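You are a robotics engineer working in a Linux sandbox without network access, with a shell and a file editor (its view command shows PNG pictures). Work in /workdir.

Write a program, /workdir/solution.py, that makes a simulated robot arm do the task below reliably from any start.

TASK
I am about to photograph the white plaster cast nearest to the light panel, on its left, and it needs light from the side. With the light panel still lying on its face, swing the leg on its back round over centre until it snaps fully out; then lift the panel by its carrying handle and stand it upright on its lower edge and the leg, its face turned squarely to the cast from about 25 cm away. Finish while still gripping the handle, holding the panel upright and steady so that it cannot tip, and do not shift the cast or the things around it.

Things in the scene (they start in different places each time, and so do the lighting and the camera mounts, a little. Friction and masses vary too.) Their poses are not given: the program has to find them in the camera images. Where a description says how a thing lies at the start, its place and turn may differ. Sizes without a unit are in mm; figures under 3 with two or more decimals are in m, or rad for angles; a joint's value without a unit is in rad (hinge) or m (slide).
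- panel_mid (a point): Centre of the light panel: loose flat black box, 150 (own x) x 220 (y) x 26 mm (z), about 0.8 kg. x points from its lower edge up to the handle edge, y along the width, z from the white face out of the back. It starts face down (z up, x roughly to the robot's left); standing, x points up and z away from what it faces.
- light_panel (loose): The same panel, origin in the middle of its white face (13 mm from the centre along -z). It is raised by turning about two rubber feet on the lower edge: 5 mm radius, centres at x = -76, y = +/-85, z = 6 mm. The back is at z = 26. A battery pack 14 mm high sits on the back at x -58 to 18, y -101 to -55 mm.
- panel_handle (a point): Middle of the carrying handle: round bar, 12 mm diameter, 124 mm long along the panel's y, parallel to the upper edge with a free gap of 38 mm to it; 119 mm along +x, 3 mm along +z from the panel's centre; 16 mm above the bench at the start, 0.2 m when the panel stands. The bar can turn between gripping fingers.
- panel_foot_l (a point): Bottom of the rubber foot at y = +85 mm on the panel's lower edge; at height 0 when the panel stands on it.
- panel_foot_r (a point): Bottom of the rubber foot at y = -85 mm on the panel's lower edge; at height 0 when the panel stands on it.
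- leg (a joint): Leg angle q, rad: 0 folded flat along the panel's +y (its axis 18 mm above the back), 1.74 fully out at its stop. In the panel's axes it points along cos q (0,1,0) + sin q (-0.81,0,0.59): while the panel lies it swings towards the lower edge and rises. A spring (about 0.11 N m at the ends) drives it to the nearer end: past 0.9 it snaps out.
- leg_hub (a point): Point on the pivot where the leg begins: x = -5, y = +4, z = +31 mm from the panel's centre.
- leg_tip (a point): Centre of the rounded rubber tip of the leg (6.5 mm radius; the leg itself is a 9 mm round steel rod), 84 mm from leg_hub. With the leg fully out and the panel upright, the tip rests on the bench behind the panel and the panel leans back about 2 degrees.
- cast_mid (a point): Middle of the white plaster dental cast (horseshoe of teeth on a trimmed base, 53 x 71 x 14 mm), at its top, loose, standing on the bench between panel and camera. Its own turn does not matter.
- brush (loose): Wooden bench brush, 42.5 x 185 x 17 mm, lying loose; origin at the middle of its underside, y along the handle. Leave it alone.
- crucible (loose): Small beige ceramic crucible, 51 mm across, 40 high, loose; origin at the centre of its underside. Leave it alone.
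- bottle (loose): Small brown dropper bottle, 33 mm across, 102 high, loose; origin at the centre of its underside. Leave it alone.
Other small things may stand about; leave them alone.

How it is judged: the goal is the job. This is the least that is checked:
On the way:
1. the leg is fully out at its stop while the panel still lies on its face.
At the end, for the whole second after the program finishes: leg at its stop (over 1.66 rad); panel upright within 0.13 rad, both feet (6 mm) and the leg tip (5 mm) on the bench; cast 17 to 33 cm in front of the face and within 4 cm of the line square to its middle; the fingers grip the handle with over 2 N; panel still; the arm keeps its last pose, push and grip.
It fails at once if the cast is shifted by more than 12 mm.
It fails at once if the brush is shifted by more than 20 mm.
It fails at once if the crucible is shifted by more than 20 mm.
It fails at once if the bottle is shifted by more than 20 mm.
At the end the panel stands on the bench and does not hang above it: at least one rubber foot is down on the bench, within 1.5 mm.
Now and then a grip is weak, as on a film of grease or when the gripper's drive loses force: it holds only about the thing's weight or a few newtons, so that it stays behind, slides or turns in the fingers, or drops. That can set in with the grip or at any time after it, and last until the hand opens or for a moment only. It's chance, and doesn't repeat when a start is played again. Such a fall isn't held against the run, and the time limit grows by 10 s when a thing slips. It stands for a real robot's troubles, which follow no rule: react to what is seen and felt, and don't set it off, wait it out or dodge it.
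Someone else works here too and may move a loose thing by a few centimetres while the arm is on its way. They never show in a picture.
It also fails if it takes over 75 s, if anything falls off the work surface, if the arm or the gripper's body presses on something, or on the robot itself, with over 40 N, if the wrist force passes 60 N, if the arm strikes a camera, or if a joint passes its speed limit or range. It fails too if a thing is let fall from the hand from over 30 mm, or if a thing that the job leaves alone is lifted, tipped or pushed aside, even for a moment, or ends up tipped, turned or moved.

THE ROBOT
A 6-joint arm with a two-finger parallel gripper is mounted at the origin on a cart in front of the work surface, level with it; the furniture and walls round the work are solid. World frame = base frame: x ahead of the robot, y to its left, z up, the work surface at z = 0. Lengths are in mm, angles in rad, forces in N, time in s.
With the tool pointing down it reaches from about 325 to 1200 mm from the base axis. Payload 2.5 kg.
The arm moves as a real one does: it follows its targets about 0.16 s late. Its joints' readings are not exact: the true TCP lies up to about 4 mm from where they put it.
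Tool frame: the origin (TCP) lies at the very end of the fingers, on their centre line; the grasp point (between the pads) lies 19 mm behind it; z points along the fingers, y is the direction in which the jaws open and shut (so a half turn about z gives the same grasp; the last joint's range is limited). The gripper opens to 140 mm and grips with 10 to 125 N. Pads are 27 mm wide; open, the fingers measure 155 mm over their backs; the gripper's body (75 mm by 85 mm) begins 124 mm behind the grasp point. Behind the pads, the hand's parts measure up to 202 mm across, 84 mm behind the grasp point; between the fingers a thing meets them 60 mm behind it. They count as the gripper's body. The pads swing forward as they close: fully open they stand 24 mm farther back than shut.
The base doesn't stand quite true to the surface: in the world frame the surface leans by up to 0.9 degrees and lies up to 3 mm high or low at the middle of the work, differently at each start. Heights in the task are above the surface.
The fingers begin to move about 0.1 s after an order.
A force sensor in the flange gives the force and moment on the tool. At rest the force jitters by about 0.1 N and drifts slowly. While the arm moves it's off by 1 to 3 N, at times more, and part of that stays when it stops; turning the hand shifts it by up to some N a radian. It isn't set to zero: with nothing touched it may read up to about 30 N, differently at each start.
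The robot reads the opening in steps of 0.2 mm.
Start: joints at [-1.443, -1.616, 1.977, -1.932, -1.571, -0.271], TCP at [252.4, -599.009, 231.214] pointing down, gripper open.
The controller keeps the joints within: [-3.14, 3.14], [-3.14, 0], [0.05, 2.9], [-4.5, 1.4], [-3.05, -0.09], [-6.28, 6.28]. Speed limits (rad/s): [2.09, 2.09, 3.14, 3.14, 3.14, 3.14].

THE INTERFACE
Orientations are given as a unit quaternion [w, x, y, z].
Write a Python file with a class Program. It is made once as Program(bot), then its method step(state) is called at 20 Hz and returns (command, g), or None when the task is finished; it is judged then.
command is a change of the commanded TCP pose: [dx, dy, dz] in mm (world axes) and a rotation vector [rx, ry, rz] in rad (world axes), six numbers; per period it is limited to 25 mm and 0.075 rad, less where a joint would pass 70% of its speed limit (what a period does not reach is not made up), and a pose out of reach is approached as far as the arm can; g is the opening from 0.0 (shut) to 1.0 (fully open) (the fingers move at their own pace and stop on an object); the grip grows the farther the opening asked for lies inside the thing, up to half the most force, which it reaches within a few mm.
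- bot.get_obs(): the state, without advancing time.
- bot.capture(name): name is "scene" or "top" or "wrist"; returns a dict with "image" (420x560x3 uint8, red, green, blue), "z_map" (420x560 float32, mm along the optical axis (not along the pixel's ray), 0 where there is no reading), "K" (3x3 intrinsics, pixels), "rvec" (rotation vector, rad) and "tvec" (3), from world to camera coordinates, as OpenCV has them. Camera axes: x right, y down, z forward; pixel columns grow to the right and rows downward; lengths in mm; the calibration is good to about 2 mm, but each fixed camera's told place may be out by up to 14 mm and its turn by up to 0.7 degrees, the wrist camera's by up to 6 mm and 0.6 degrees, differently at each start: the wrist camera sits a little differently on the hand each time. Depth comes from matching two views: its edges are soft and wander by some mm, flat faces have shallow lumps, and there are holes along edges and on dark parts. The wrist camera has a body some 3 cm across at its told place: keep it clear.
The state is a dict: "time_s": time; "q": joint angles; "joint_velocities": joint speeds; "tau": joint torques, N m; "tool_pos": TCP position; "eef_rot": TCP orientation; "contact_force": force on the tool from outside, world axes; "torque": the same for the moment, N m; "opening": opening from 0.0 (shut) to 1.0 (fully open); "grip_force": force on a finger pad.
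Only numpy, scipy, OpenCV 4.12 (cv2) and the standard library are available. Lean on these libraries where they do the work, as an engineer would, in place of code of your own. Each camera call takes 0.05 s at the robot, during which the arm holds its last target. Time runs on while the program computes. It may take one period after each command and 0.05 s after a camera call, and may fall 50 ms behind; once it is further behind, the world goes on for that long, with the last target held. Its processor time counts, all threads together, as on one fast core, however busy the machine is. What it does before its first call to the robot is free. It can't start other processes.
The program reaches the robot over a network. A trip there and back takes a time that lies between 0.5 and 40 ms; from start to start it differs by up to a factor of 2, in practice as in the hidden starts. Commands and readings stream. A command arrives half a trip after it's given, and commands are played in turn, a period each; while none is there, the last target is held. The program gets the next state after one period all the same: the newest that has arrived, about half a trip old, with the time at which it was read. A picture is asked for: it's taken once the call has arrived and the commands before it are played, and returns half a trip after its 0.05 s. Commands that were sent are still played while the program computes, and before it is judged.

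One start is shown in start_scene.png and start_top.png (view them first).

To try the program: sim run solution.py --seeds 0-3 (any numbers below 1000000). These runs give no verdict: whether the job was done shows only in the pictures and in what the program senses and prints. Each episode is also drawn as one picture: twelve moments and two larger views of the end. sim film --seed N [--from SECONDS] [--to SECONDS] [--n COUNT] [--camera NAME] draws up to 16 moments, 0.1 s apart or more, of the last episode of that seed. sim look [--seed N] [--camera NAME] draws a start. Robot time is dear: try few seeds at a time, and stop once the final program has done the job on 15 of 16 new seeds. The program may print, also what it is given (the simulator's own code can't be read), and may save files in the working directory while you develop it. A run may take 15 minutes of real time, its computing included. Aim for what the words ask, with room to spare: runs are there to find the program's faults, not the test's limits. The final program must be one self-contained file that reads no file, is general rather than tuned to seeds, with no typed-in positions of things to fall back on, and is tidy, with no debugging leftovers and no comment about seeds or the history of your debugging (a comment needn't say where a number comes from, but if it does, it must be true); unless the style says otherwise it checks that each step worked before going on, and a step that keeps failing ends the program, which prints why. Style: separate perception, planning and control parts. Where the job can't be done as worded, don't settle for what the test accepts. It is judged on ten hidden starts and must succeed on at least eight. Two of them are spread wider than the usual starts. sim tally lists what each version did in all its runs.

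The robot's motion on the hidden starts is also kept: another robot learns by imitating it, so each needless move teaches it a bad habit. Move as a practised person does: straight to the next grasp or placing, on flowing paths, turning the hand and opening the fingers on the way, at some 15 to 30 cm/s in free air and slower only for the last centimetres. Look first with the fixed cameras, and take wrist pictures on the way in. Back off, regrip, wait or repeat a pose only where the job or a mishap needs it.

View /workdir/start_scene.png

View /workdir/start_top.png

```bash
cd /workdir; ls -la; sim --help; sim run --help; sim look --help; sim film --help; nproc; python3 -c "import sys,scipy,numpy;print(sys.version,scipy.__version__,numpy.__version__)"; python3 -c "import matplotlib"
```

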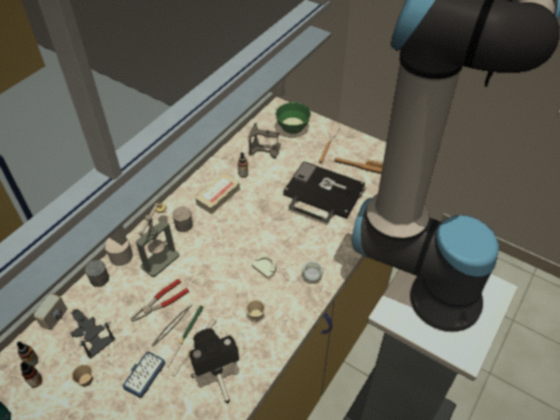

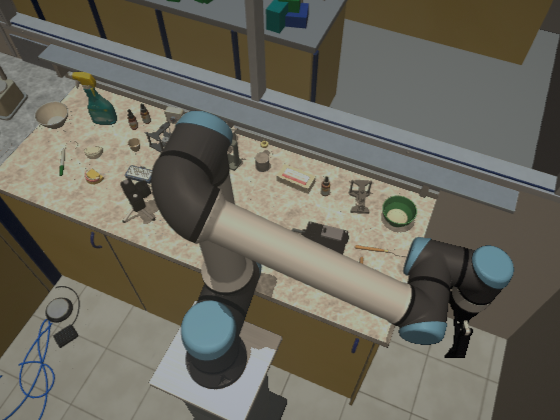

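```text
total 652
drwxr-xr-x  3 agent agent   4096 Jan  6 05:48 .
drwxr-xr-x 23 root  root    4096 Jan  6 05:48 ..
drwxr-xr-x  2 agent agent   4096 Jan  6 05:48 pics
-rw-r--r--  1 agent agent 358796 Jan  1  1970 start_scene.png
-rw-r--r--  1 agent agent 294722 Jan  1  1970 start_top.png
usage: sim [-h] {run,look,film,tally} ...

positional arguments:
  {run,look,film,tally}

options:
  -h, --help            show this help message and exit
usage: sim run [-h] [--seeds SEEDS] [--film] program

positional arguments:
  program

options:
  -h, --help     show this help message and exit
  --seeds SEEDS
  --film
usage: sim look [-h] [--seed SEED] [--camera CAMERA]

options:
  -h, --help       show this help message and exit
  --seed SEED
  --camera CAMERA
usage: sim film [-h] [--seed SEED] [--from START] [--to STOP] [--n N]
                [--camera CAMERA]

options:
  -h, --help       show this help message and exit
  --seed SEED
  --from START
  --to STOP
  --n N
  --camera CAMERA
4
3.13.15 (main, Aug  5 2026, 12:25:43) [GCC 15.3.0] 1.16.1 2.3.5
Traceback (most recent call last):
  File "<string>", line 1, in <module>
    import matplotlib
ModuleNotFoundError: No module named 'matplotlib'
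```

```bash
cd /workdir; mkdir -p data; cat > probe.py <<'E'
import numpy as np, pickle, time, os
class Program:
    def __init__(s,bot):
        s.bot=bot
    def step(s,st):
        d={n:s.bot.capture(n) for n in ('scene','top','wrist')}
        d['st']=st
        n=len([f for f in os.listdir('/workdir/data') if f.startswith('p')])
        pickle.dump(d,open(f'/workdir/data/p{n}.pkl','wb'))
        print(n,st)
        for k in ('scene','top','wrist'): print(k,d[k]['K'],d[k]['rvec'],d[k]['tvec'])
        return None
E
sim run probe.py --seeds 0; ls data pics; sim look --seed 1 --camera scene; sim tally
```

```text
seed 0: ran (1.46 s)
  peaks (forces smoothed over 0.04 s; joint_speed as a share of its limit): {'wrist_N': 0.02, 'joint_speed': 0.0}
  printed:
    0 {'time_s': 0.0, 'q': array([-1.44300161, -1.61630069,  1.97740308, -1.93189946, -1.57079986,
           -0.27100447]), 'joint_velocities': array([ 0.00041782, -0.00024629, -0.00108316, -0.00064467, -0.00075513,
           -0.00018277]), 'tau': array([-2.95825684e-01, -3.98514773e+01, -4.47382242e+01, -4.27417682e+00,
           -2.35028061e-03,  2.30626084e-03]), 'tool_pos': array([ 252.39880054, -599.00791882,  231.21196315]), 'eef_rot': array([ 1.43630956e-06,  8.33160261e-01, -5.53031626e-01, -1.09548571e-06]), 'contact_force': array([ 2.62636841,  4.77151078, -7.97465048]), 'torque': array([ 0.15213101, -0.01385656,  0.04241312]), 'grip_force': 0.0, 'opening': 0.9995142857142856}
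    scene [[563.30445287   0.         277.00553742]
     [  0.         563.30445287 199.69376361]
     [  0.           0.           1.        ]] [ 0.70752257 -2.68574602  0.97924418] [ 420.88722429  240.51307653 1530.77154451]
    top [[516.24752196   0.         285.79232844]
     [  0.         516.24752196 214.60915969]
     [  0.           0.           1.        ]] [ 2.17350898 -1.46388039  0.4319685 ] [-216.9199602   459.5463239  1620.66421701]
    wrist [[372.07188949   0.         277.77057986]
     [  0.         372.07188949 212.65091189]
     [  0.           0.           1.        ]] [-0.60531396  3.00955244  0.37572196] [ -5.61713923 597.02099792 621.60236372]
1 run
data:
p0.pkl

pics:
picture: /workdir/pics/look_1.png
version 1, probe.py: 1 runs, on seeds 0; peak wrist force 0 N, highest fall 0 mm, largest shift of a thing to be left alone 0 mm
The program as it stands hasn't run.
```

View /workdir/pics/look_1.png

```bash
cd /workdir; cat > util.py <<'E'
import numpy as np, cv2, pickle
def load(n): return pickle.load(open(f'/workdir/data/{n}.pkl','rb'))
def cloud(c):
    z=c['z_map'];K=c['K'];R=cv2.Rodrigues(np.asarray(c['rvec'],float))[0];t=np.asarray(c['tvec'],float)
    v,u=np.mgrid[:z.shape[0],:z.shape[1]]
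    P=np.stack([(u-K[0,2])/K[0,0]*z,(v-K[1,2])/K[1,1]*z,z],-1)
    W=(P-t)@R; W[z<=0]=np.nan
    return W, -R.T@t, R
def hcol(h,lo=-10,hi=70):
    im=cv2.applyColorMap(np.uint8(np.clip((np.nan_to_num(h)-lo)/(hi-lo),0,1)*255),cv2.COLORMAP_TURBO)
    im[np.isnan(h)]=255
    return im
E
python3 -c "
from util import *
d=load('p0')
rows=[]
for k in ('scene','top','wrist'):
    W,C,R=cloud(d[k]);print(k,C,R)
    rows.append(np.hstack([d[k]['image'][...,::-1],hcol(W[...,2])]))
cv2.imwrite('pics/a.png',np.vstack(rows))
W,C,R=cloud(d['scene'])
cv2.imwrite('pics/b.png',cv2.resize(np.hstack([d['scene']['image'][130:330,220:400,::-1],hcol(W[130:330,220:400,2])]),None,fx=4,fy=4,interpolation=cv2.INTER_CUBIC))
for p in [(325,190),(264,266),(312,272),(255,311),(213,352),(360,165),(243,165)]: print(p,W[p[1],p[0]])
from scipy.spatial.transform import Rotation as Ro
q=d['st']['eef_rot'];Rt=Ro.from_quat(q,scalar_first=True).as_matrix();print(Rt)
W,C,R=cloud(d['wrist']);print(Rt.T@(C-d['st']['tool_pos']),Rt.T@R.T)
"
```

View /workdir/pics/a.png

View /workdir/pics/b.png

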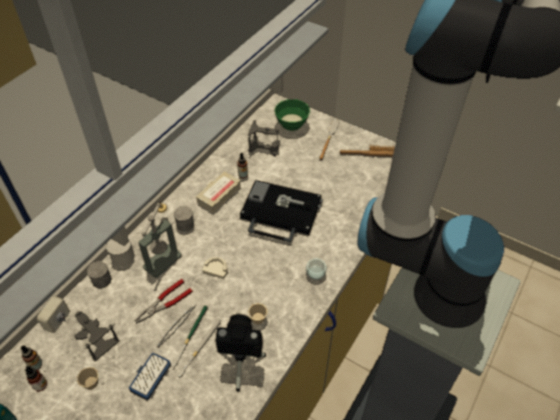

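```text
scene [ -61.56203961  897.27044971 1330.17666962] [[-0.86640122 -0.49894998 -0.01994591]
 [-0.36901834  0.6666696  -0.64759332]
 [ 0.336414   -0.55371524 -0.76172505]]
top [-385.87328508 -402.93395775 1604.22430812] [[ 0.37767936 -0.92591364 -0.00649891]
 [-0.7740537  -0.31186855 -0.55097993]
 [ 0.50813302  0.21312425 -0.83449319]]
wrist [ 277.642977   -676.80732577  455.74262901] [[-9.22238300e-01 -3.86621931e-01  3.44688572e-06]
 [-3.74754405e-01  8.93931991e-01  2.45855103e-01]
 [-9.50560560e-02  2.26735700e-01 -9.69306592e-01]]
(325, 190) [ 407.75003209 -163.16930611   17.44183705]
(264, 266) [436.38720253 159.49240263  -2.2664307 ]
(312, 272) [300.70866083 128.5394721   27.09800828]
(255, 311) [383.04512744 295.43754203   1.026722  ]
(213, 352) [403.91931913 457.23260011  31.94043601]
(360, 165) [ 361.38517276 -323.73232692    5.96203526]
(243, 165) [ 710.98563437 -162.95156752  -22.92299077]
[[ 3.88312042e-01 -9.21527948e-01 -3.41407954e-06]
 [-9.21527948e-01 -3.88312042e-01 -1.18167562e-06]
 [-2.36781093e-07  3.60502859e-06 -1.00000000e+00]]
[  81.49689235    6.94804186 -224.53066011] [[-1.83332215e-03 -9.69305019e-01 -2.45854466e-01]
 [ 9.99998319e-01 -1.77701236e-03 -4.50884899e-04]
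 [ 1.58570902e-07 -2.45854880e-01  9.69306648e-01]]
```

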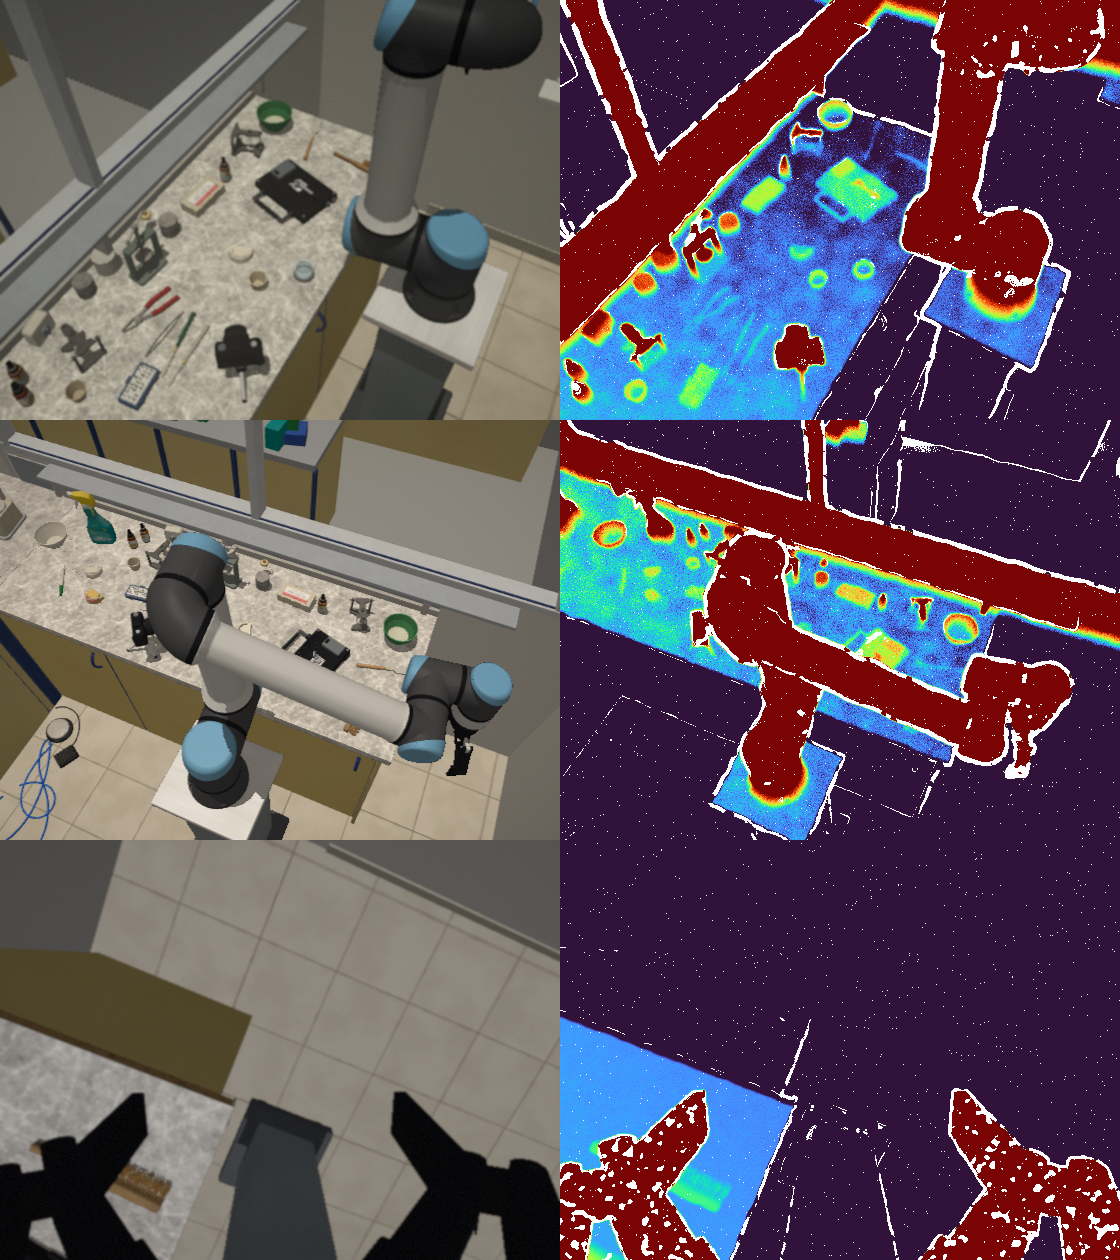

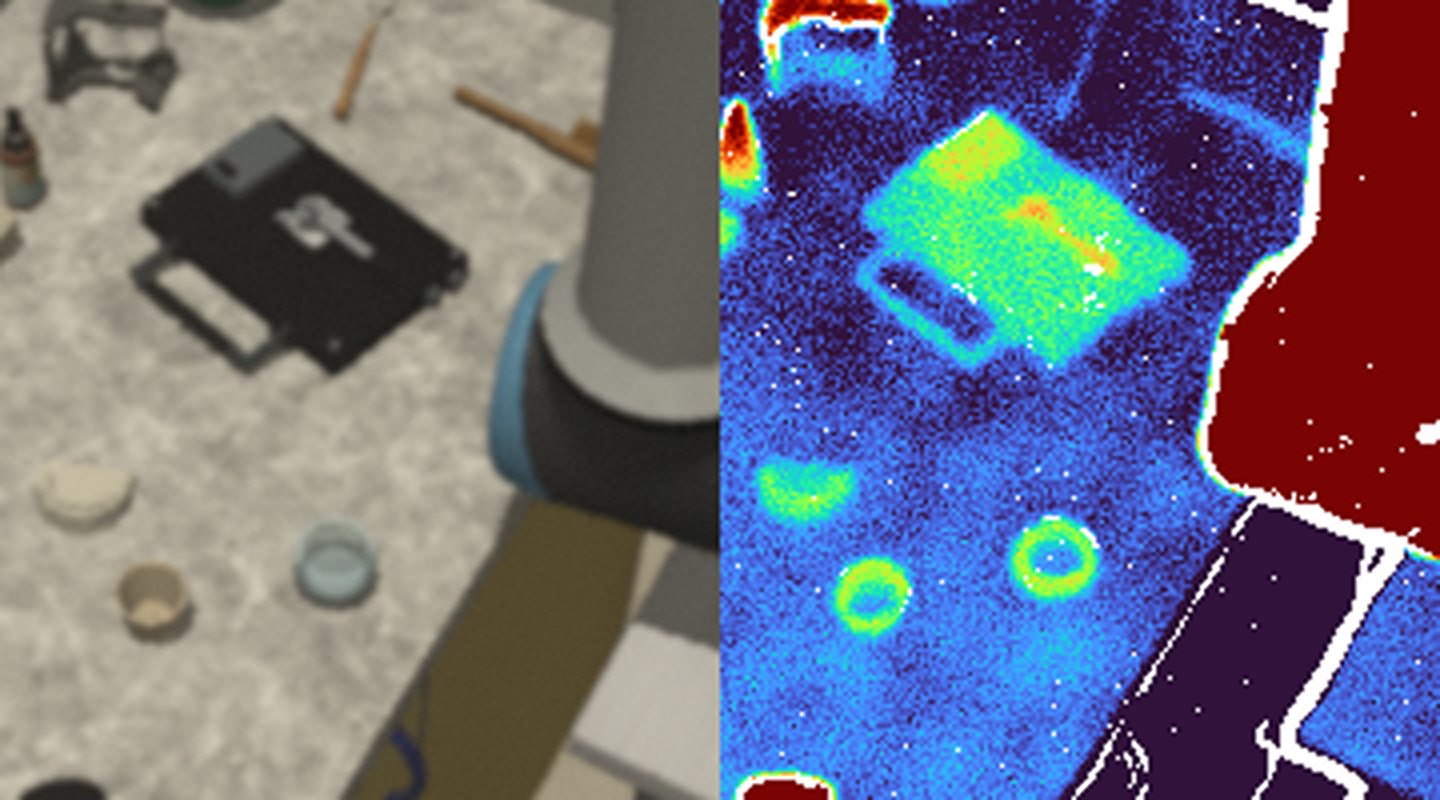

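```bash
cd /workdir; for s in $(seq 2 21); do sim look --seed $s --camera scene >/dev/null; done; python3 -c "
import cv2,numpy as np
ims=[]
for s in range(2,22):
    im=cv2.resize(cv2.imread(f'pics/look_{s}.png')[100:380,150:420],None,fx=1.45,fy=1.45,interpolation=cv2.INTER_CUBIC);cv2.putText(im,str(s),(5,25),0,.8,(0,255,255),2);ims.append(im)
cv2.imwrite('pics/a.png',np.vstack([np.hstack(ims[i:i+5]) for i in range(0,20,5)]))
"
```

View /workdir/pics/a.png

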